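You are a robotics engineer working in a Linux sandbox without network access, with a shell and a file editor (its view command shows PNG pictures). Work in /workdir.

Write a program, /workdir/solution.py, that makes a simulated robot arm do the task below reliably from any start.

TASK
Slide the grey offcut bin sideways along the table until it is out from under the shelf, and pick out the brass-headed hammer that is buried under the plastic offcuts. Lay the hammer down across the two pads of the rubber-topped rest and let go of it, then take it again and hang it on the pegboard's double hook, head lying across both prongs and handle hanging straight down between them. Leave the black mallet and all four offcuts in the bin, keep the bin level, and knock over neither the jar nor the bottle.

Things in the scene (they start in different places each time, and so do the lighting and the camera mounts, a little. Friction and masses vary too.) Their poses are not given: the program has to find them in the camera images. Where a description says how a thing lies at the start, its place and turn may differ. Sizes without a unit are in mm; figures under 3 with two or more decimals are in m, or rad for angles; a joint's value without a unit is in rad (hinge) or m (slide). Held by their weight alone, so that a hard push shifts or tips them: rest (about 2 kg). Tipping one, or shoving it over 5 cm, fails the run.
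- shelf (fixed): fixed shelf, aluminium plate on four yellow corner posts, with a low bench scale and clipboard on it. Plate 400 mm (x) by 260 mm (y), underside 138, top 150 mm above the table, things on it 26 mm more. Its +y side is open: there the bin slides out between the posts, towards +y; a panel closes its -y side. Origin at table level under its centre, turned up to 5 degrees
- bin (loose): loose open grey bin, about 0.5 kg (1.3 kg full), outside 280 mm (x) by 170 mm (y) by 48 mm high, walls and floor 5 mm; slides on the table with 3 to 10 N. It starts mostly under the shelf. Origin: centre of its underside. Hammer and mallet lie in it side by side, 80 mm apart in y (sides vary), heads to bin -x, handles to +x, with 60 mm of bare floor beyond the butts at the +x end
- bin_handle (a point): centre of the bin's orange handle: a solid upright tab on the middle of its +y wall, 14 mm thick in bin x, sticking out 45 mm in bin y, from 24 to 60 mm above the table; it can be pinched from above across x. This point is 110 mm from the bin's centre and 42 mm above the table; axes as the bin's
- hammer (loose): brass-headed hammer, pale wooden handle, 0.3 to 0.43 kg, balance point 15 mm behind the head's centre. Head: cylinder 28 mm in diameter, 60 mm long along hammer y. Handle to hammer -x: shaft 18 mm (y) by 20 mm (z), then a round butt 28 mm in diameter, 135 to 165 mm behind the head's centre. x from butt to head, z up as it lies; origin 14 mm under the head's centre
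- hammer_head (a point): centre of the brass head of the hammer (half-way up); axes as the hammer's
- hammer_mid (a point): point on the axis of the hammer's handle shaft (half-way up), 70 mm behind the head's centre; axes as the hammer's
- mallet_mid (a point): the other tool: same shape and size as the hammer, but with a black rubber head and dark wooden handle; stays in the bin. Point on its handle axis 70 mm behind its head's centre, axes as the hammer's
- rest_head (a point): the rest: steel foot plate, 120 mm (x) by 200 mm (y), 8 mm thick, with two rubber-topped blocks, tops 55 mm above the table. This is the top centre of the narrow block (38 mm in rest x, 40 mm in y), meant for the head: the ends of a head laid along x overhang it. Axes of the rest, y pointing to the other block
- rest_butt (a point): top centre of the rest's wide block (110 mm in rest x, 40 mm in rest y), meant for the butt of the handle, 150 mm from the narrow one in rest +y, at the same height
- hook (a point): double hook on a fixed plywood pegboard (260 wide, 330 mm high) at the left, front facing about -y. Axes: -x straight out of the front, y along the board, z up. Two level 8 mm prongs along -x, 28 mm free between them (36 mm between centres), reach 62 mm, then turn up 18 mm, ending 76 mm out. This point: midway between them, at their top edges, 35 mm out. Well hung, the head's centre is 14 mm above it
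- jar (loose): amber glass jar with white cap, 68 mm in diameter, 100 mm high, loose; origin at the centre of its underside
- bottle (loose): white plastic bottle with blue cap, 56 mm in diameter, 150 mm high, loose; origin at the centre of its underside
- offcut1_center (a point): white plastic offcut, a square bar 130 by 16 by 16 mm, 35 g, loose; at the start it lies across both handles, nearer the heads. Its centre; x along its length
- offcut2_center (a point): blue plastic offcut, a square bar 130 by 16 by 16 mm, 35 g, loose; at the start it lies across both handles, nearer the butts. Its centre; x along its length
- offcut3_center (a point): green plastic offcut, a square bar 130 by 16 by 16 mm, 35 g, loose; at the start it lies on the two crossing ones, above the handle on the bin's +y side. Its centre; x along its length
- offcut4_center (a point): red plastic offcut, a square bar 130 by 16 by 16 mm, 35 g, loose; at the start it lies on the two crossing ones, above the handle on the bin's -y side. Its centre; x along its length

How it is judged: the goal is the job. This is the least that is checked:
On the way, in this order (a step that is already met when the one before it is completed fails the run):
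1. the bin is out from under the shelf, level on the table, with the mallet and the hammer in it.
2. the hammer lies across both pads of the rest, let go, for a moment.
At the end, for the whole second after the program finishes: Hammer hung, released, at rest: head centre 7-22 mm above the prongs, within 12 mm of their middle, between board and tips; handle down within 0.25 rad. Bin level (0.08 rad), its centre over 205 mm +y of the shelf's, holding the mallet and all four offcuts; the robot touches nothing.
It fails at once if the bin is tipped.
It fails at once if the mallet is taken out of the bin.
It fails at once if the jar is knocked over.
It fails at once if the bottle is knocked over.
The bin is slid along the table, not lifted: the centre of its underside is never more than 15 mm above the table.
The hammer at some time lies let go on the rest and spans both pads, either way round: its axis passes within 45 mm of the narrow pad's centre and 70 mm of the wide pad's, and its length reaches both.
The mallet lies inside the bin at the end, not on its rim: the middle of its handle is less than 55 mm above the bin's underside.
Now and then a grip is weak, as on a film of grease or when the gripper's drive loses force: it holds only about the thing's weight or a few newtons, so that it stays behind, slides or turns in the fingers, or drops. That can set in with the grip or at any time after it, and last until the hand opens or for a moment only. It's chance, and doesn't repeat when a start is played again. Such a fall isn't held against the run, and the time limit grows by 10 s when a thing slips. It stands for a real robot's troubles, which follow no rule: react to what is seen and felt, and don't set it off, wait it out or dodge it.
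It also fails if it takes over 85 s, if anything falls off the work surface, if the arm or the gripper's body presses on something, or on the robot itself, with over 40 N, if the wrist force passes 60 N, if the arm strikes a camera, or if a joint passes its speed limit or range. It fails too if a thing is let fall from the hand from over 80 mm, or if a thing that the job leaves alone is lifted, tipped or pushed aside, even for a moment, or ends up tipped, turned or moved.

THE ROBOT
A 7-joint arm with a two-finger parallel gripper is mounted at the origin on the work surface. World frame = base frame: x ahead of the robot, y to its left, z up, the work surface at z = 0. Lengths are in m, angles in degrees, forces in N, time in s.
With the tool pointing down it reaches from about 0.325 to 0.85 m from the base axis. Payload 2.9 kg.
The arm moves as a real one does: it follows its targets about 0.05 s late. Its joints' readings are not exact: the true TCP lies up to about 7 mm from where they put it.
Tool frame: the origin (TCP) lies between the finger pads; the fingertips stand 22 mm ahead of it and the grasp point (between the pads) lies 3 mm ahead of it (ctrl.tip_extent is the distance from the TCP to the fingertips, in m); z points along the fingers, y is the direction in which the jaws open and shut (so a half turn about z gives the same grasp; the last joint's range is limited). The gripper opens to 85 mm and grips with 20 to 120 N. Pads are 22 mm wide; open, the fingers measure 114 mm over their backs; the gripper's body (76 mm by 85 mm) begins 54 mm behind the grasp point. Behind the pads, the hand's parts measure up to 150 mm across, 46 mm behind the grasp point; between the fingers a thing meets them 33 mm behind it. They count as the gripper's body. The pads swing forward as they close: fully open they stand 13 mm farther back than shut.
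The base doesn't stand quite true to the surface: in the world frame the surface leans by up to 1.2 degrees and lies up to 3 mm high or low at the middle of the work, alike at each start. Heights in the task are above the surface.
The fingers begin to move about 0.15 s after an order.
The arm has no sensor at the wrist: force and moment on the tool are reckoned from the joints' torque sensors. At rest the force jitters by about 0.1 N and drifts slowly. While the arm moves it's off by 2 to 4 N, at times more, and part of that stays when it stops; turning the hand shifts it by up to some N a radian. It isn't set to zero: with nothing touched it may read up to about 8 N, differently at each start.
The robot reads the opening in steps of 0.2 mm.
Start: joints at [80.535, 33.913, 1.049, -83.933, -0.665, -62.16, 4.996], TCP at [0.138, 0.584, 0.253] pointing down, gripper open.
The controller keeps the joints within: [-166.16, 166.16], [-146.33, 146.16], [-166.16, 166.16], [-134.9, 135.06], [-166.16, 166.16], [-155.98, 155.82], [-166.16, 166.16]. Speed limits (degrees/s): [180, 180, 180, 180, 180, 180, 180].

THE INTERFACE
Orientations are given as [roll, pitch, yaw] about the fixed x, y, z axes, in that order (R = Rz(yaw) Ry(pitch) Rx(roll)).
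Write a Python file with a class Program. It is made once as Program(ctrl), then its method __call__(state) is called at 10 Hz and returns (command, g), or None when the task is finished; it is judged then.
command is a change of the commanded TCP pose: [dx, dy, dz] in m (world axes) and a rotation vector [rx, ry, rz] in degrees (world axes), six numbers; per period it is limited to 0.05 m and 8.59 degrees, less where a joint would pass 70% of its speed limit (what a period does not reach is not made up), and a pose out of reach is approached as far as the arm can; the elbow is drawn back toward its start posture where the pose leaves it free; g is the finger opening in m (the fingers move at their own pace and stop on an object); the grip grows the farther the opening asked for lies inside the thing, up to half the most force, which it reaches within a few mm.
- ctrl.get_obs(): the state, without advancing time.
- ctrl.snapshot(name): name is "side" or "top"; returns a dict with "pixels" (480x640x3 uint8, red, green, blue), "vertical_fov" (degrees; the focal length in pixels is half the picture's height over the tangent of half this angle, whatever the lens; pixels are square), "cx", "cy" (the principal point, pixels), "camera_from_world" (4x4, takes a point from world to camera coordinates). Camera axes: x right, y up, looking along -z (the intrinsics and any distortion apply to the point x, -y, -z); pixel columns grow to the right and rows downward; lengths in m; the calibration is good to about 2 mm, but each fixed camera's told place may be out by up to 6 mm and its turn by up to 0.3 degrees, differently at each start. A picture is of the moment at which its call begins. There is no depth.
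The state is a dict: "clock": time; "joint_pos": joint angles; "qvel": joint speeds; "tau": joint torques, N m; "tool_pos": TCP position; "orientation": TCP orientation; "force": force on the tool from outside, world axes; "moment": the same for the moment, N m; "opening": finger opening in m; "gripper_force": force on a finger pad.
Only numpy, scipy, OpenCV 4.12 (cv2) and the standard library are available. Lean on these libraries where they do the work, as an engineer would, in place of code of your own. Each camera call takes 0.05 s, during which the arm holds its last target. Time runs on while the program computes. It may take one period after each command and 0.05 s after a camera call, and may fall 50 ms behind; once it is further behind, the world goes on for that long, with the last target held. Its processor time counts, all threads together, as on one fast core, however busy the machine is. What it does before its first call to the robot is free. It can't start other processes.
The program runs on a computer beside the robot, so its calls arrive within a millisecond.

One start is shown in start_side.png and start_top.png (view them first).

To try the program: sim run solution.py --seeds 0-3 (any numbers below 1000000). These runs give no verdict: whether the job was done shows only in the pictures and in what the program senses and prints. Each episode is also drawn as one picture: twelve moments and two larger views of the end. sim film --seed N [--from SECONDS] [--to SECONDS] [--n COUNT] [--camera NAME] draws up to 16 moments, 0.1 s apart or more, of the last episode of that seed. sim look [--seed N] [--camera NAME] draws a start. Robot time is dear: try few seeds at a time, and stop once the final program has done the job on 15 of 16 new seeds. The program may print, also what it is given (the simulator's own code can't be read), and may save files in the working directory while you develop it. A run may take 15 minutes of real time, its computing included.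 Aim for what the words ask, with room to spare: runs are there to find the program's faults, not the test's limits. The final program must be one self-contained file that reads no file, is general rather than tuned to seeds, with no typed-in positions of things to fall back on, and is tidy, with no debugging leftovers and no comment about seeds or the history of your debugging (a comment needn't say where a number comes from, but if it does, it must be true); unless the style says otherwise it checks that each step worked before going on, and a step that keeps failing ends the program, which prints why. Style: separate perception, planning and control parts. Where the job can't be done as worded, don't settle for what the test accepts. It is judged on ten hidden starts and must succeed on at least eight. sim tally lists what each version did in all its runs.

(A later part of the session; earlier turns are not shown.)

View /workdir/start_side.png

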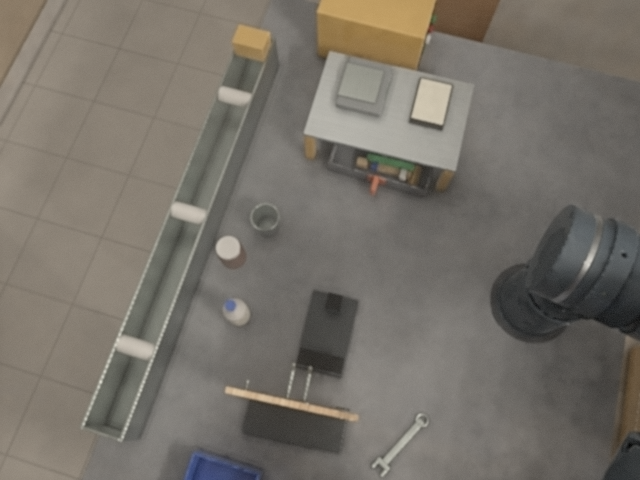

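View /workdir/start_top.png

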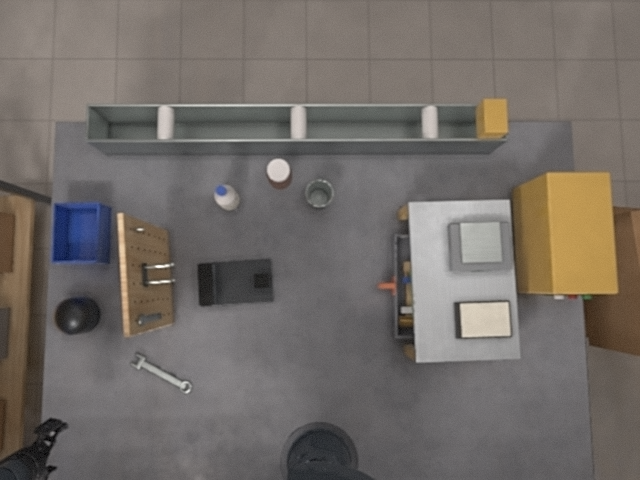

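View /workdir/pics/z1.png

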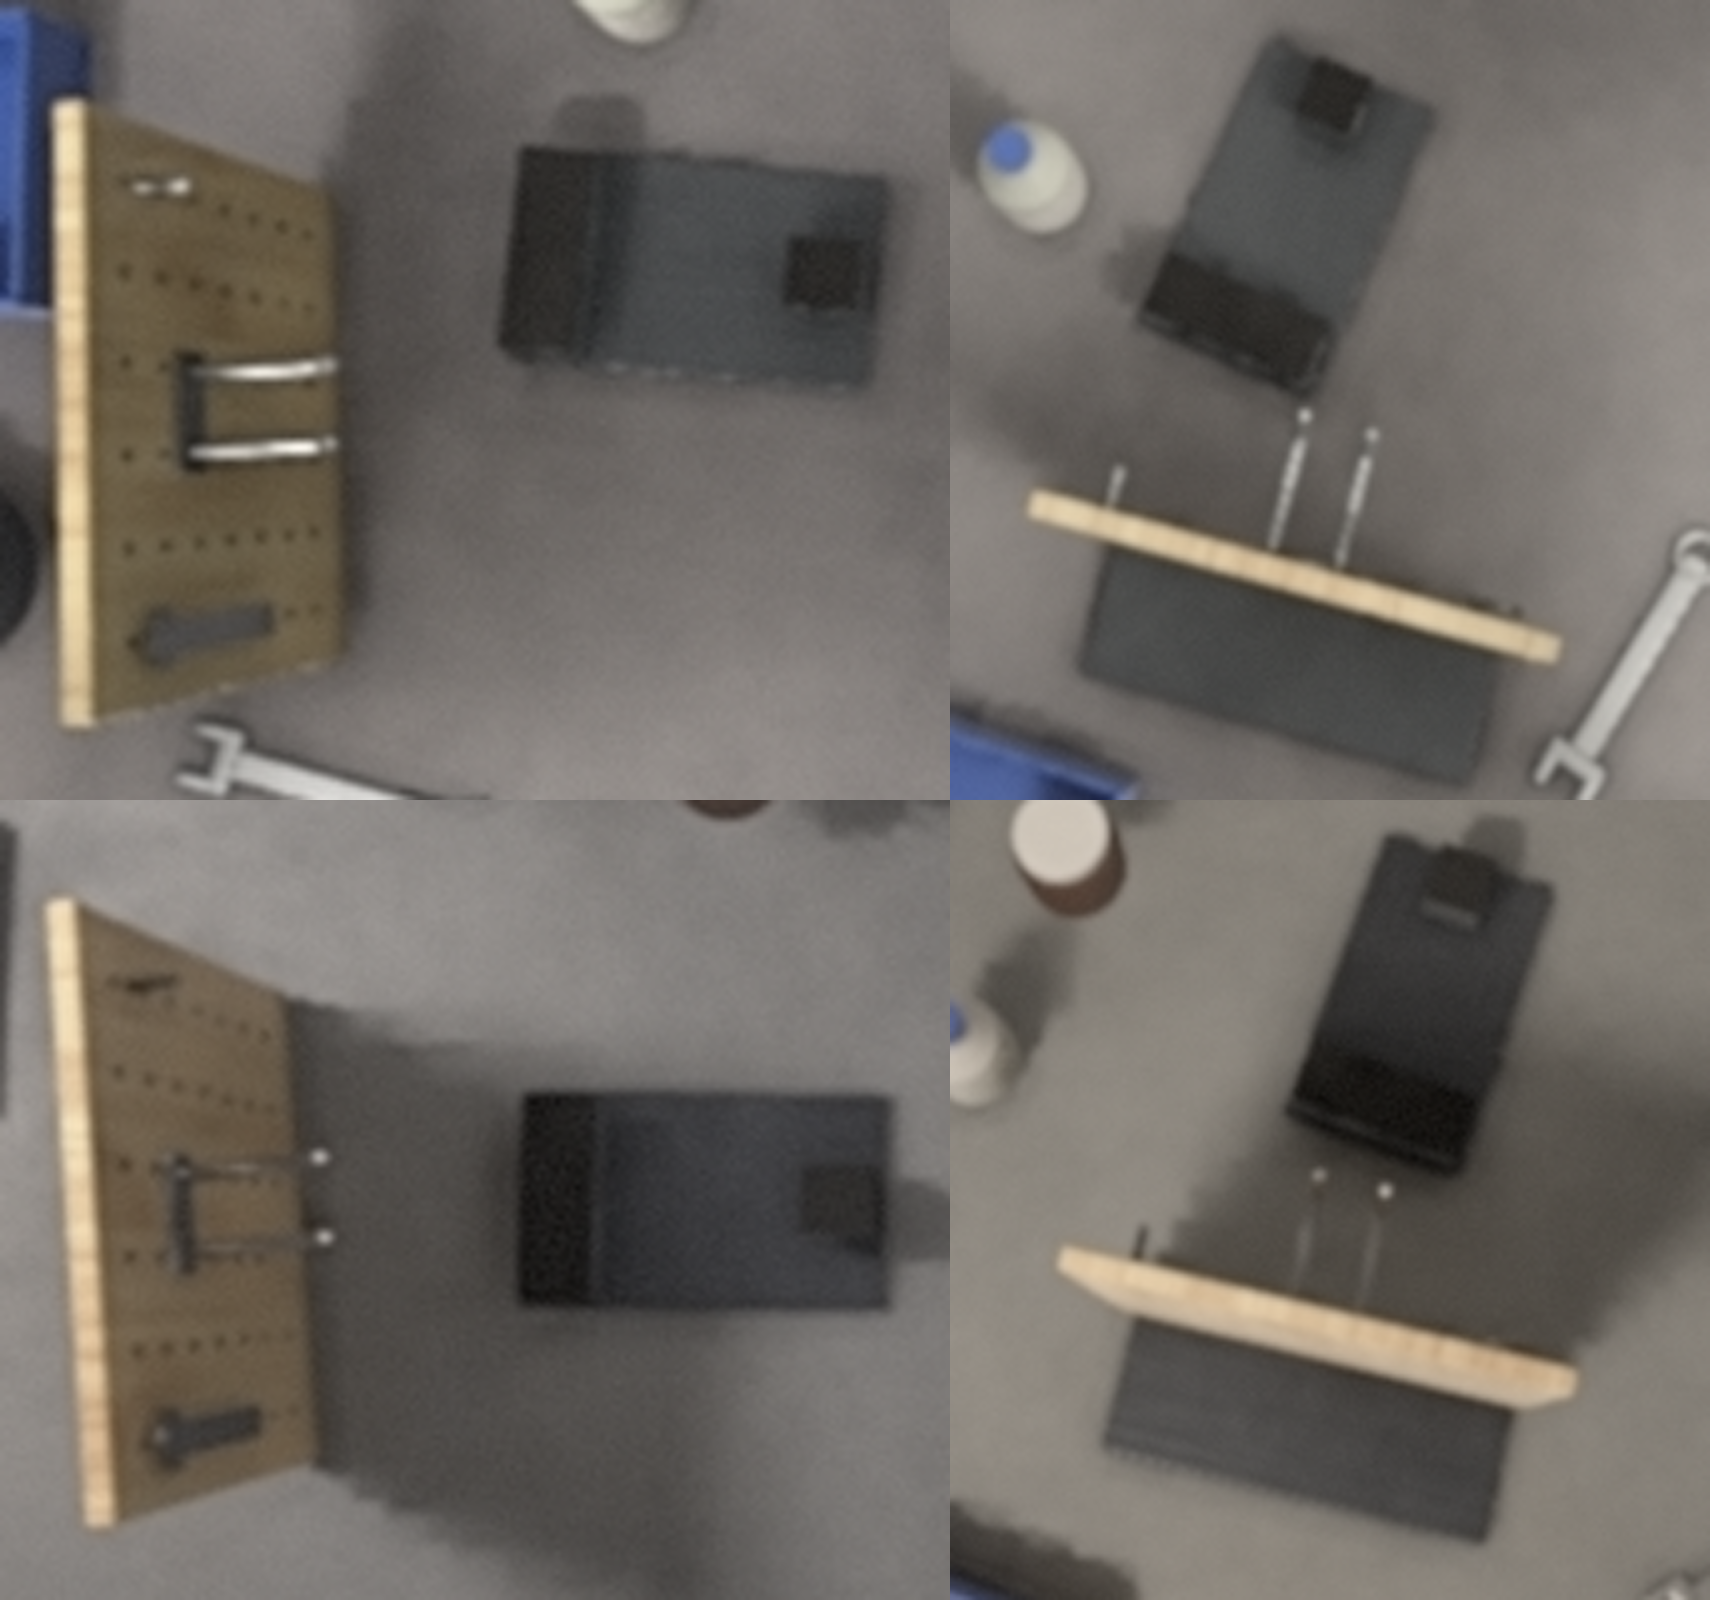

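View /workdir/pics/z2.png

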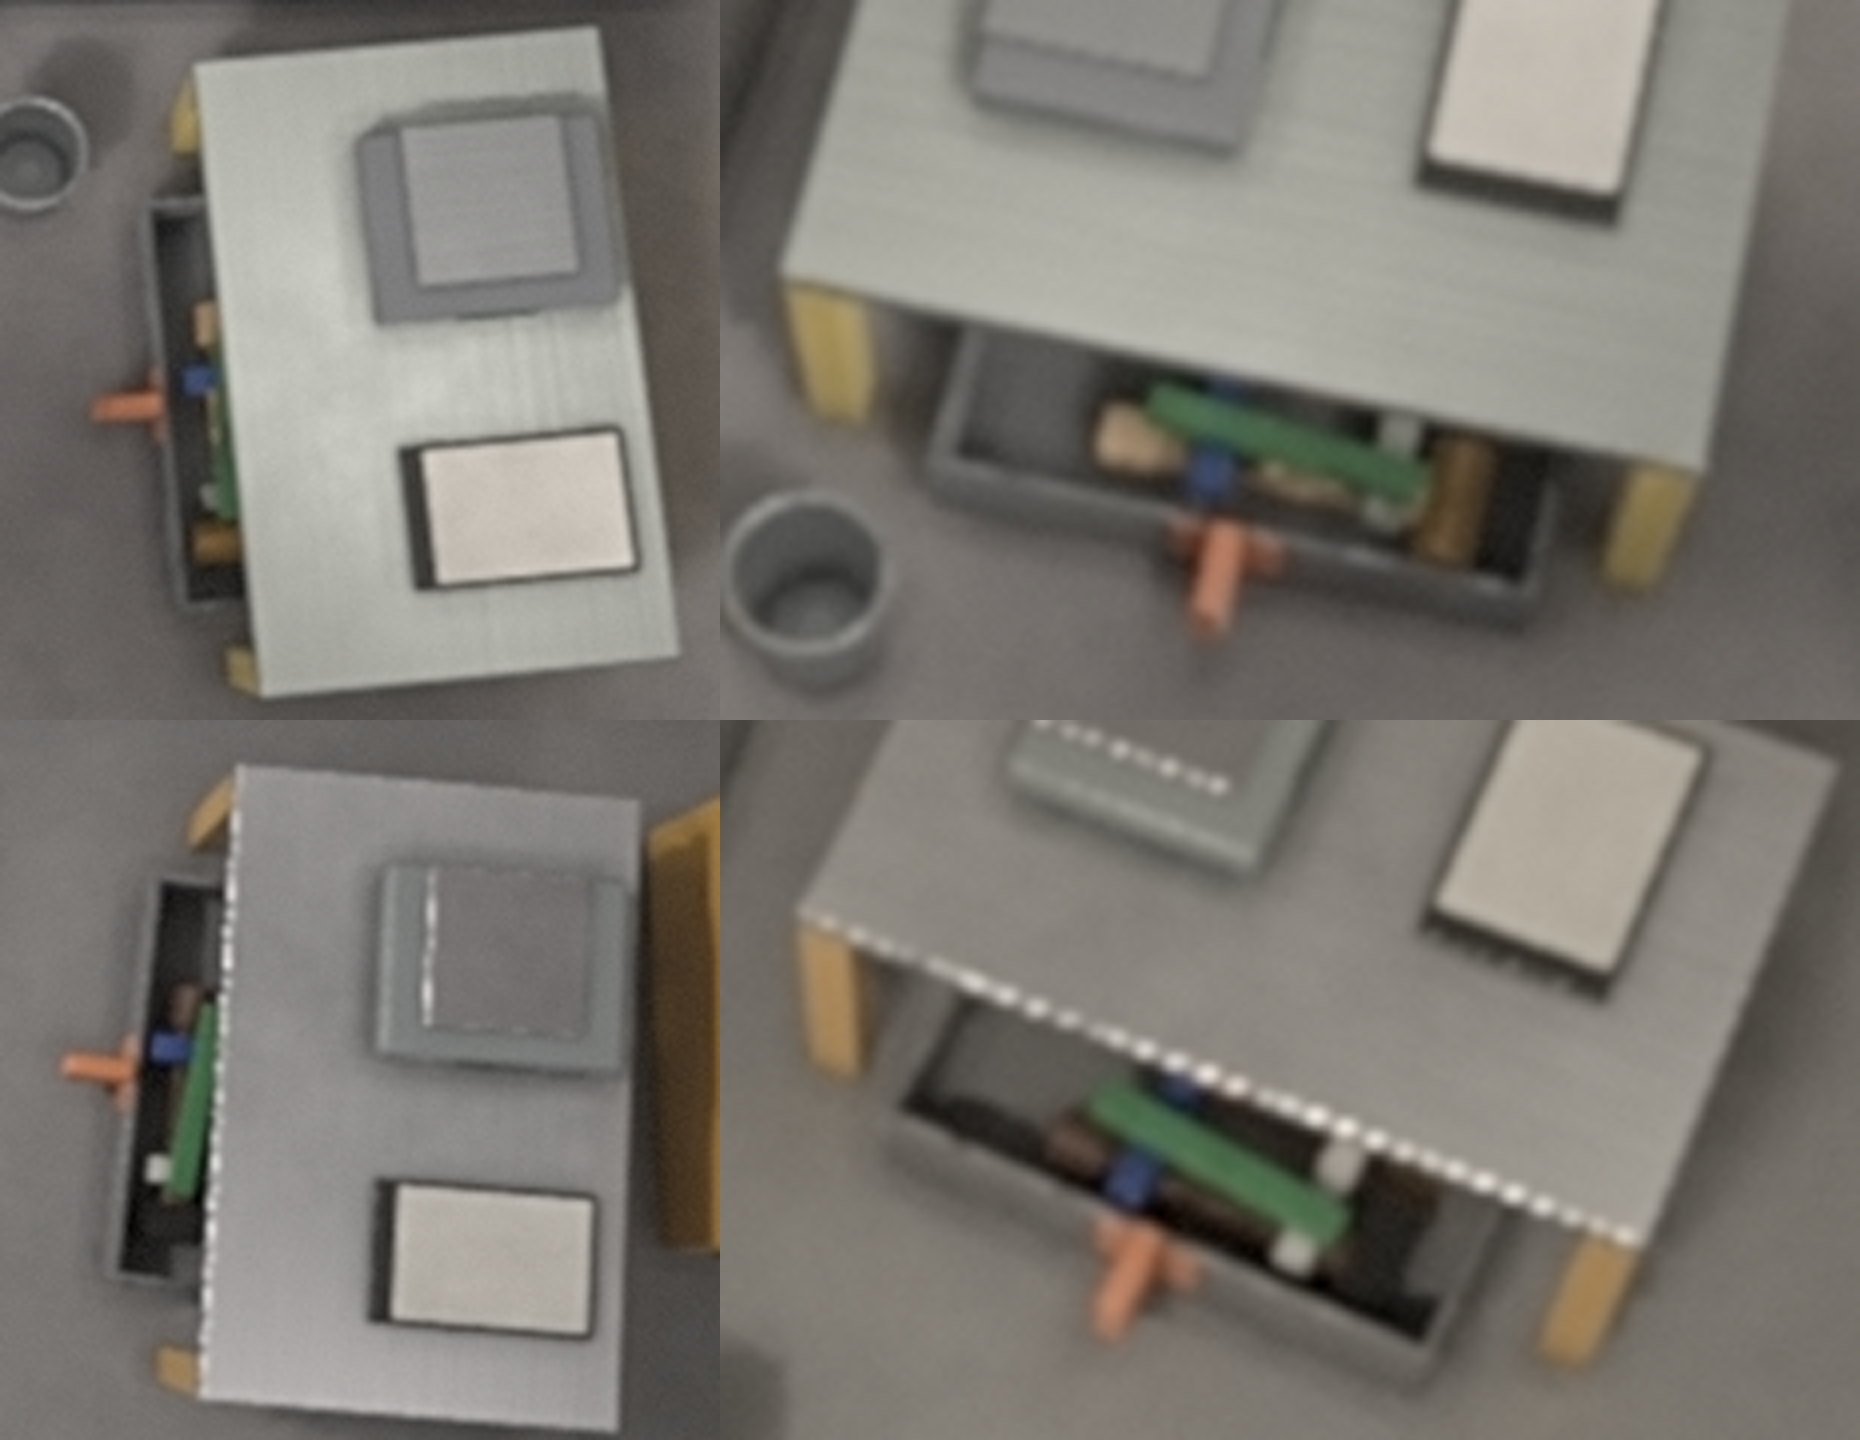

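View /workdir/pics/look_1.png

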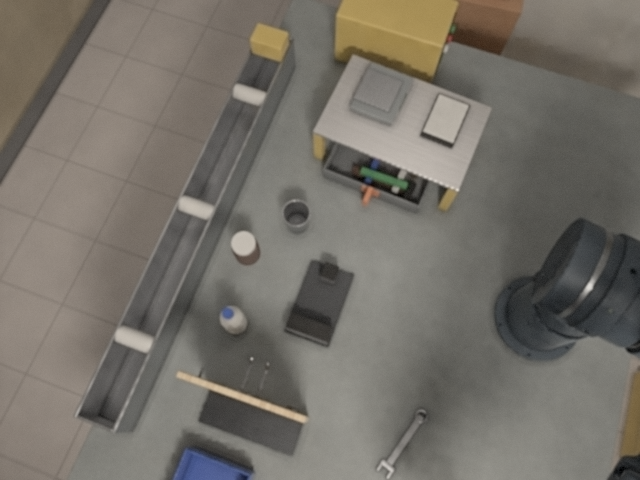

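```bash
cd /workdir; cat > dev/h.py <<'E'
import numpy as np, pickle, os, time
from scipy.spatial.transform import Rotation as Rot
def down(yaw): return Rot.from_euler('xyz',[180,0,yaw],degrees=True)
class Base:
    def __init__(s, ctrl):
        s.c=ctrl; s.gen=None; s.log=[]; s.snaps=[]; s.g=0.085
    def __call__(s, st):
        s.st=st
        if s.gen is None:
            s.p=st['tool_pos'].copy(); s.R=Rot.from_euler('xyz',st['orientation'],degrees=True); s.gen=s.run()
        s.log.append(dict(st,cp=s.p.copy(),cR=s.R.as_rotvec()))
        try: p,R=next(s.gen)
        except StopIteration:
            pickle.dump(dict(log=s.log,snaps=s.snaps),open('/workdir/data/%s_%08x.pkl'%(s.name,int(abs(s.log[0]['force'][0])*1e6)),'wb')); return None
        d=np.r_[p-s.p,(R*s.R.inv()).as_rotvec(degrees=True)]; s.p=p.copy(); s.R=R
        return d,s.g
    def move(s,p,R=None,v=0.25,w=45):
        p=np.array(p,float); R=s.R if R is None else R; p0=s.p.copy(); R0=s.R; rv=(R*R0.inv()).as_rotvec()
        n=int(np.ceil(10*max(np.linalg.norm(p-p0)/v,np.degrees(np.linalg.norm(rv))/w,0.4)))
        for i in range(1,n+1):
            u=.5-.5*np.cos(np.pi*i/n); yield p0+u*(p-p0),Rot.from_rotvec(rv*u)*R0
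    def wait(s,n):
        for i in range(n): yield s.p,s.R
    def snap(s,tag=''):
        s.snaps.append(dict(tag=tag,st=s.st,top=s.c.snapshot('top'),side=s.c.snapshot('side')))
E
cat dev/h.py > dev/e1.py; cat >> dev/e1.py <<'E'
class Program(Base):
    name='e1'
    def run(s):
        s.snap(); s.g=0
        yield from s.move([.14,.5,.42])
        yield from s.move([.4,.0,.42],down(0))
        for x,y in[(.36,.0),(.55,-.03),(.33,.2),(.2,-.35)]:
            yield from s.move([x,y,.2]); yield from s.move([x,y,.04]); yield from s.wait(4)
            f0=s.st['force'].copy()
            for i in range(60):
                yield s.p-[0,0,.0007],s.R
                if s.st['force'][2]-f0[2]>6: break
            yield from s.wait(3)
            print(s.st['clock'],s.st['tool_pos'].round(4),s.p.round(4),(s.st['force']-f0).round(1),s.st['joint_pos'].round(1))
            s.snap()
            yield from s.move([x,y,.2])
            if y==.2: yield from s.move([.36,0,.25]); yield from s.move([.24,-.25,.25])
        yield from s.move([.24,-.25,.3]);yield from s.move([.45,0,.3],down(90))
        s.g=.085
        yield from s.move([.48,.25,.25],Rot.from_euler('x',60,degrees=True)*down(90)); yield from s.wait(4); s.snap();print(s.st['joint_pos'].round(1),s.st['tool_pos'])
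        yield from s.move([.48,.28,.22],Rot.from_euler('x',90,degrees=True)*down(90)); yield from s.wait(4); s.snap();print(s.st['joint_pos'].round(1),s.st['tool_pos'])
E
sim run dev/e1.py --seeds 0-1; ls pics data
```

```text
seed 0: ran (45.0 s)
  peaks (forces smoothed over 0.04 s; joint_speed as a share of its limit): {'wrist_N': 34.06, 'joint_speed': 0.39}
  printed:
    10.4 [0.3618 0.0042 0.015 ] [0.36   0.     0.0057] [-1.9  4.1 33.8] [  11.7   44.    -5.7 -126.5   23.9   -9.5  -16. ]
    18.4 [ 0.5519 -0.0258  0.015 ] [ 0.55   -0.03    0.0057] [-3.5  2.4 17.5] [  4.5  51.   -3.5 -99.1   5.4 -29.1  -2.3]
    26.8 [0.3318 0.2042 0.0155] [0.33   0.2    0.0064] [-4.2 -1.6 25.3] [  43.    44.7   -5.8 -123.3   17.   -11.9   22.3]
    37.1 [ 0.2018 -0.3458  0.0116] [ 0.2    -0.35    0.0022] [-0.1  4.7 29.5] [ -50.3   45.4   -5.3 -121.    19.1  -13.9  -72.4]
    [ -16.5   34.2   17.6 -106.6   61.1  -63.1 -132.7] [0.48136524 0.25628572 0.25759786]
    [ -27.    58.8   27.  -105.2   70.8  -74.2 -155.6] [0.48129995 0.28443215 0.23027674]
seed 1: ran (45.1 s)
  peaks (forces smoothed over 0.04 s; joint_speed as a share of its limit): {'wrist_N': 34.04, 'joint_speed': 0.39}
  printed:
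    10.4 [0.3618 0.0042 0.015 ] [0.36   0.     0.0057] [-3.2  3.4 32.3] [  11.7   44.    -5.7 -126.5   23.9   -9.5  -16. ]
    18.4 [ 0.5519 -0.0258  0.015 ] [ 0.55   -0.03    0.0057] [-3.4  3.1 17.9] [  4.5  51.   -3.5 -99.1   5.4 -29.1  -2.3]
    26.8 [0.3318 0.2042 0.0155] [0.33   0.2    0.0064] [-2.5 -0.3 23.4] [  43.    44.7   -5.8 -123.3   17.   -11.9   22.3]
    37.1 [ 0.2018 -0.3458  0.0116] [ 0.2    -0.35    0.0022] [ 1.4  4.4 28.7] [ -50.3   45.4   -5.3 -121.    19.1  -13.9  -72.4]
    [ -16.5   34.2   17.5 -106.6   61.1  -63.1 -132.7] [0.4813755  0.25618295 0.25748506]
    [ -27.    58.8   27.  -105.2   70.8  -74.3 -155.6] [0.48132175 0.28442924 0.23030651]
seed 0 drawn, picture: /workdir/pics/film_18_0.png
seed 1 drawn, picture: /workdir/pics/film_18_1.png
2 run
data:
e1_000171c8.pkl
e1_00191a1b.pkl
s0.pkl
s1.pkl
s10.pkl
s11.pkl
s12.pkl
s13.pkl
s14.pkl
s15.pkl
s2.pkl
s3.pkl
s4.pkl
s5.pkl
s6.pkl
s7.pkl
s8.pkl
s9.pkl

pics:
film_18_0.png
film_18_1.png
look_1.png
m_side.png
m_top.png
z1.png
z2.png
```

```bash
cd /workdir; cat > dev/a1.py <<'E'
import pickle,glob,numpy as np,cv2
np.set_printoptions(precision=4,suppress=True,linewidth=200)
d=pickle.load(open(sorted(glob.glob('data/e1*'))[0],'rb'))
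for l in d['log'][:8]+d['log'][20:110:2]: print(round(l['clock'],2),l['tool_pos'],(l['tool_pos']-l['cp'])*1000,l['orientation'].round(2),l['force'].round(1),round(l['opening'],4))
S=d['snaps']
cv2.imwrite('pics/z1.png',np.vstack([np.hstack([S[i][n]['pixels'][...,::-1] for i in(2,5,6)]) for n in('top','side')]))
E
python3 dev/a1.py
```

View /workdir/pics/z1.png

View /workdir/pics/film_18_0.png

```text
0.0 [0.136  0.5797 0.2448] [0. 0. 0.] [-179.96    0.97   76.76] [-0.1 -2.7 -0.8] 0.0854
0.2 [0.1361 0.5798 0.2452] [-0.0612  3.0525 -6.2798] [-179.96    0.93   76.75] [ 0.2 -2.3 -1.8] 0.0854
0.3 [0.135  0.5746 0.2546] [ -1.6003   6.5174 -15.852 ] [-179.97    1.22   76.97] [-0.  -0.5 -3.4] 0.0799
0.4 [0.1366 0.5644 0.2825] [ -0.6627   9.3117 -16.3589] [179.84   0.94  77.07] [ 0.9 -0.6  0.2] 0.0663
0.5 [0.1364 0.5493 0.3156] [ -1.6114   9.4479 -16.7711] [179.85   0.86  77.09] [-0.4 -2.  -1. ] 0.0516
0.6 [0.1366 0.5348 0.3524] [ -2.1464  10.2366 -13.5494] [179.84   0.56  77.17] [ 0.9 -1.5 -1.3] 0.0361
0.7 [0.138  0.5209 0.3861] [-1.4423  9.2061 -8.2639] [179.82   0.31  77.12] [-0.2 -3.1 -1. ] 0.0202
0.8 [0.1389 0.5101 0.4119] [-0.9943  7.0959 -1.4012] [179.81   0.09  77.08] [ 0.1 -2.8  0.4] 0.0047
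2.1 [0.2705 0.2522 0.4309] [-8.3581 19.2857 10.8964] [-179.95   -0.55   38.32] [-3.2 -2.4 -0.8] 0.0
2.3 [0.3054 0.1844 0.4313] [-8.1503 18.0906 11.2809] [-179.94   -0.78   27.78] [-3.9 -2.1 -0.4] 0.0
2.5 [0.3326 0.1191 0.4301] [-12.4065  13.2934  10.0543] [-179.62   -0.7    18.1 ] [-5.5 -2.5 -1.4] 0.0
2.7 [0.3599 0.0678 0.4297] [-10.9923  11.7113   9.7446] [-179.64   -0.75    9.95] [-5.9 -1.9 -0.7] 0.0
2.9 [0.3809 0.0293 0.4294] [-8.3666  8.6149  9.3671] [-179.68   -0.88    3.86] [-7.  -1.8 -1.3] 0.0
3.1 [0.3929 0.0034 0.4298] [-5.8772  1.0872  9.8216] [-179.77   -1.1    -0.09] [-7.1 -2.5 -1.3] 0.0
3.3 [0.3991 0.003  0.4287] [ 0.3165  3.0274 15.3436] [-179.63   -1.14   -0.35] [-8.1 -2.9 -0.5] 0.0
3.5 [0.3974 0.0048 0.3946] [ 7.449   4.8187 29.6472] [-179.72   -1.68   -0.13] [-4.9 -0.9 -0.7] 0.0
3.7 [0.3848 0.0047 0.3241] [ 8.3009  4.6511 33.2513] [-179.81   -1.63    0.01] [-6.  -1.5 -1.2] 0.0
3.9 [0.3715 0.0049 0.2517] [ 6.856   4.9366 26.0025] [-179.93   -1.31    0.02] [-7.1 -1.9 -0.9] 0.0
4.1 [0.3637 0.0043 0.2116] [ 3.657   4.3187 11.6476] [179.88  -0.9   -0.06] [-6.7 -1.3 -3.3] 0.0
4.3 [0.3674 0.0055 0.196 ] [ 7.3799  5.5149 26.1203] [-179.78   -1.88    0.13] [-5.9 -1.6  2.5] 0.0
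4.5 [0.3677 0.0062 0.133 ] [ 7.6655  6.2452 30.8273] [-179.83   -1.73    0.18] [-5.8 -2.4  0.4] 0.0
4.7 [0.3648 0.005  0.0662] [ 4.761   5.0413 18.318 ] [179.99  -1.03   0.03] [-6.8 -2.2 -2.5] 0.0
4.9 [0.3632 0.0041 0.0463] [3.1769 4.063  6.3286] [179.94  -0.84  -0.04] [-5.6 -2.6  0.5] 0.0
5.1 [0.362  0.0044 0.0473] [2.0084 4.3601 7.2904] [179.97  -0.84  -0.01] [-5.5 -1.3  0.1] 0.0
5.3 [0.3619 0.0042 0.0482] [1.8519 4.2387 8.8658] [179.99  -0.91  -0.04] [-5.9 -1.1  0.5] 0.0
5.5 [0.3627 0.0039 0.048 ] [ 2.7291  3.8913 10.1159] [179.93  -1.15  -0.05] [-6.4 -1.9  0.4] 0.0
5.7 [0.3637 0.0053 0.0475] [ 3.7055  5.2967 11.0213] [-179.99   -1.31    0.13] [-7.  -1.7  0.2] 0.0
5.9 [0.3633 0.0047 0.0457] [ 3.3356  4.6899 10.5559] [-179.98   -1.24   -0.03] [-7.2 -1.4 -0.1] 0.0
6.1 [0.3621 0.0042 0.0428] [2.0812 4.2333 9.0758] [179.97  -1.01  -0.03] [-6.3 -1.4 -0.3] 0.0
6.3 [0.3619 0.0042 0.0412] [1.8876 4.2039 8.8694] [179.96  -0.98  -0.03] [-7.6 -1.1 -0.6] 0.0
6.5 [0.3619 0.0042 0.0397] [1.8798 4.2183 8.8432] [179.96  -0.98  -0.05] [-6.4 -1.7 -0.4] 0.0
6.7 [0.3618 0.0042 0.0383] [1.8304 4.2189 8.8109] [179.96  -0.97  -0.06] [-6.2 -1.3  0.1] 0.0
6.9 [0.3618 0.0042 0.0369] [1.8411 4.232  8.8084] [179.96  -0.97  -0.03] [-5.5 -1.  -0.4] 0.0
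7.1 [0.3618 0.0042 0.0355] [1.8244 4.2224 8.8049] [179.96  -0.97  -0.03] [-5.4 -1.9 -0.1] 0.0
7.3 [0.3618 0.0042 0.0341] [1.8385 4.2343 8.806 ] [179.96  -0.97  -0.06] [-6.4 -2.1 -0.2] 0.0
7.5 [0.3618 0.0042 0.0327] [1.8242 4.2241 8.8048] [179.96  -0.97  -0.06] [-7.1 -1.7  0.3] 0.0
7.7 [0.3618 0.0042 0.0313] [1.8443 4.2235 8.8079] [179.96  -0.97  -0.03] [-5.9 -1.8  0.3] 0.0
7.9 [0.3618 0.0042 0.0299] [1.8206 4.2253 8.8027] [179.96  -0.97  -0.04] [-5.7 -2.   0.4] 0.0
8.1 [0.3619 0.0042 0.0285] [1.8534 4.2048 8.811 ] [179.96  -0.97  -0.04] [-5.6 -2.3  1. ] 0.0
8.3 [0.3618 0.0042 0.0271] [1.8167 4.2295 8.8022] [179.96  -0.97  -0.05] [-6.  -2.1  0.8] 0.0
8.5 [0.3619 0.0042 0.0257] [1.8623 4.1801 8.8127] [179.96  -0.97  -0.  ] [-6.2 -1.9  0.7] 0.0
8.7 [0.3618 0.0042 0.0243] [1.8113 4.2338 8.8016] [179.96  -0.97  -0.04] [-6.8 -2.   0.4] 0.0
8.9 [0.3619 0.0042 0.0229] [1.8591 4.1657 8.8154] [179.95  -0.97  -0.01] [-6.9 -1.7  0.9] 0.0
9.1 [0.3618 0.0042 0.0215] [1.8022 4.2427 8.8   ] [179.97  -0.97  -0.07] [-6.3 -2.2 -0.2] 0.0
9.3 [0.3618 0.0042 0.0201] [1.8492 4.1799 8.8112] [179.96  -0.97   0.01] [-6.3 -1.1  0.2] 0.0
9.5 [0.3618 0.0043 0.0187] [1.7932 4.2589 8.7975] [179.97  -0.97  -0.05] [-5.8 -2.1  0.1] 0.0
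9.7 [0.3618 0.0042 0.0173] [1.8408 4.1956 8.8092] [179.96  -0.97  -0.01] [-5.7 -1.3  0.7] 0.0
9.9 [0.3618 0.0043 0.0159] [1.7557 4.2766 8.7913] [179.97  -0.97  -0.08] [-7.3 -1.5 -0.1] 0.0
10.1 [0.3618 0.0042 0.0151] [1.8078 4.1999 9.3574] [179.97  -0.97  -0.06] [-8.9  1.2 27.3] 0.0
10.3 [0.3618 0.0042 0.015 ] [1.8056 4.1872 9.3341] [179.98  -0.98  -0.03] [-9.   2.  33.3] 0.0
10.6 [0.3618 0.0042 0.0151] [1.8072 4.1877 1.9869] [179.98  -0.98  -0.03] [-8.6  1.5 22.5] 0.0
10.8 [0.3511 0.0018 0.0471] [ -8.8911   1.774  -18.5976] [179.82   0.32  -0.69] [-6.5 -2.4 -2.9] 0.0
11.0 [0.3554 0.0028 0.1226] [ -4.5779   2.8493 -17.4596] [179.96  -0.35  -0.61] [-5.6 -2.2 -1.1] 0.0
```

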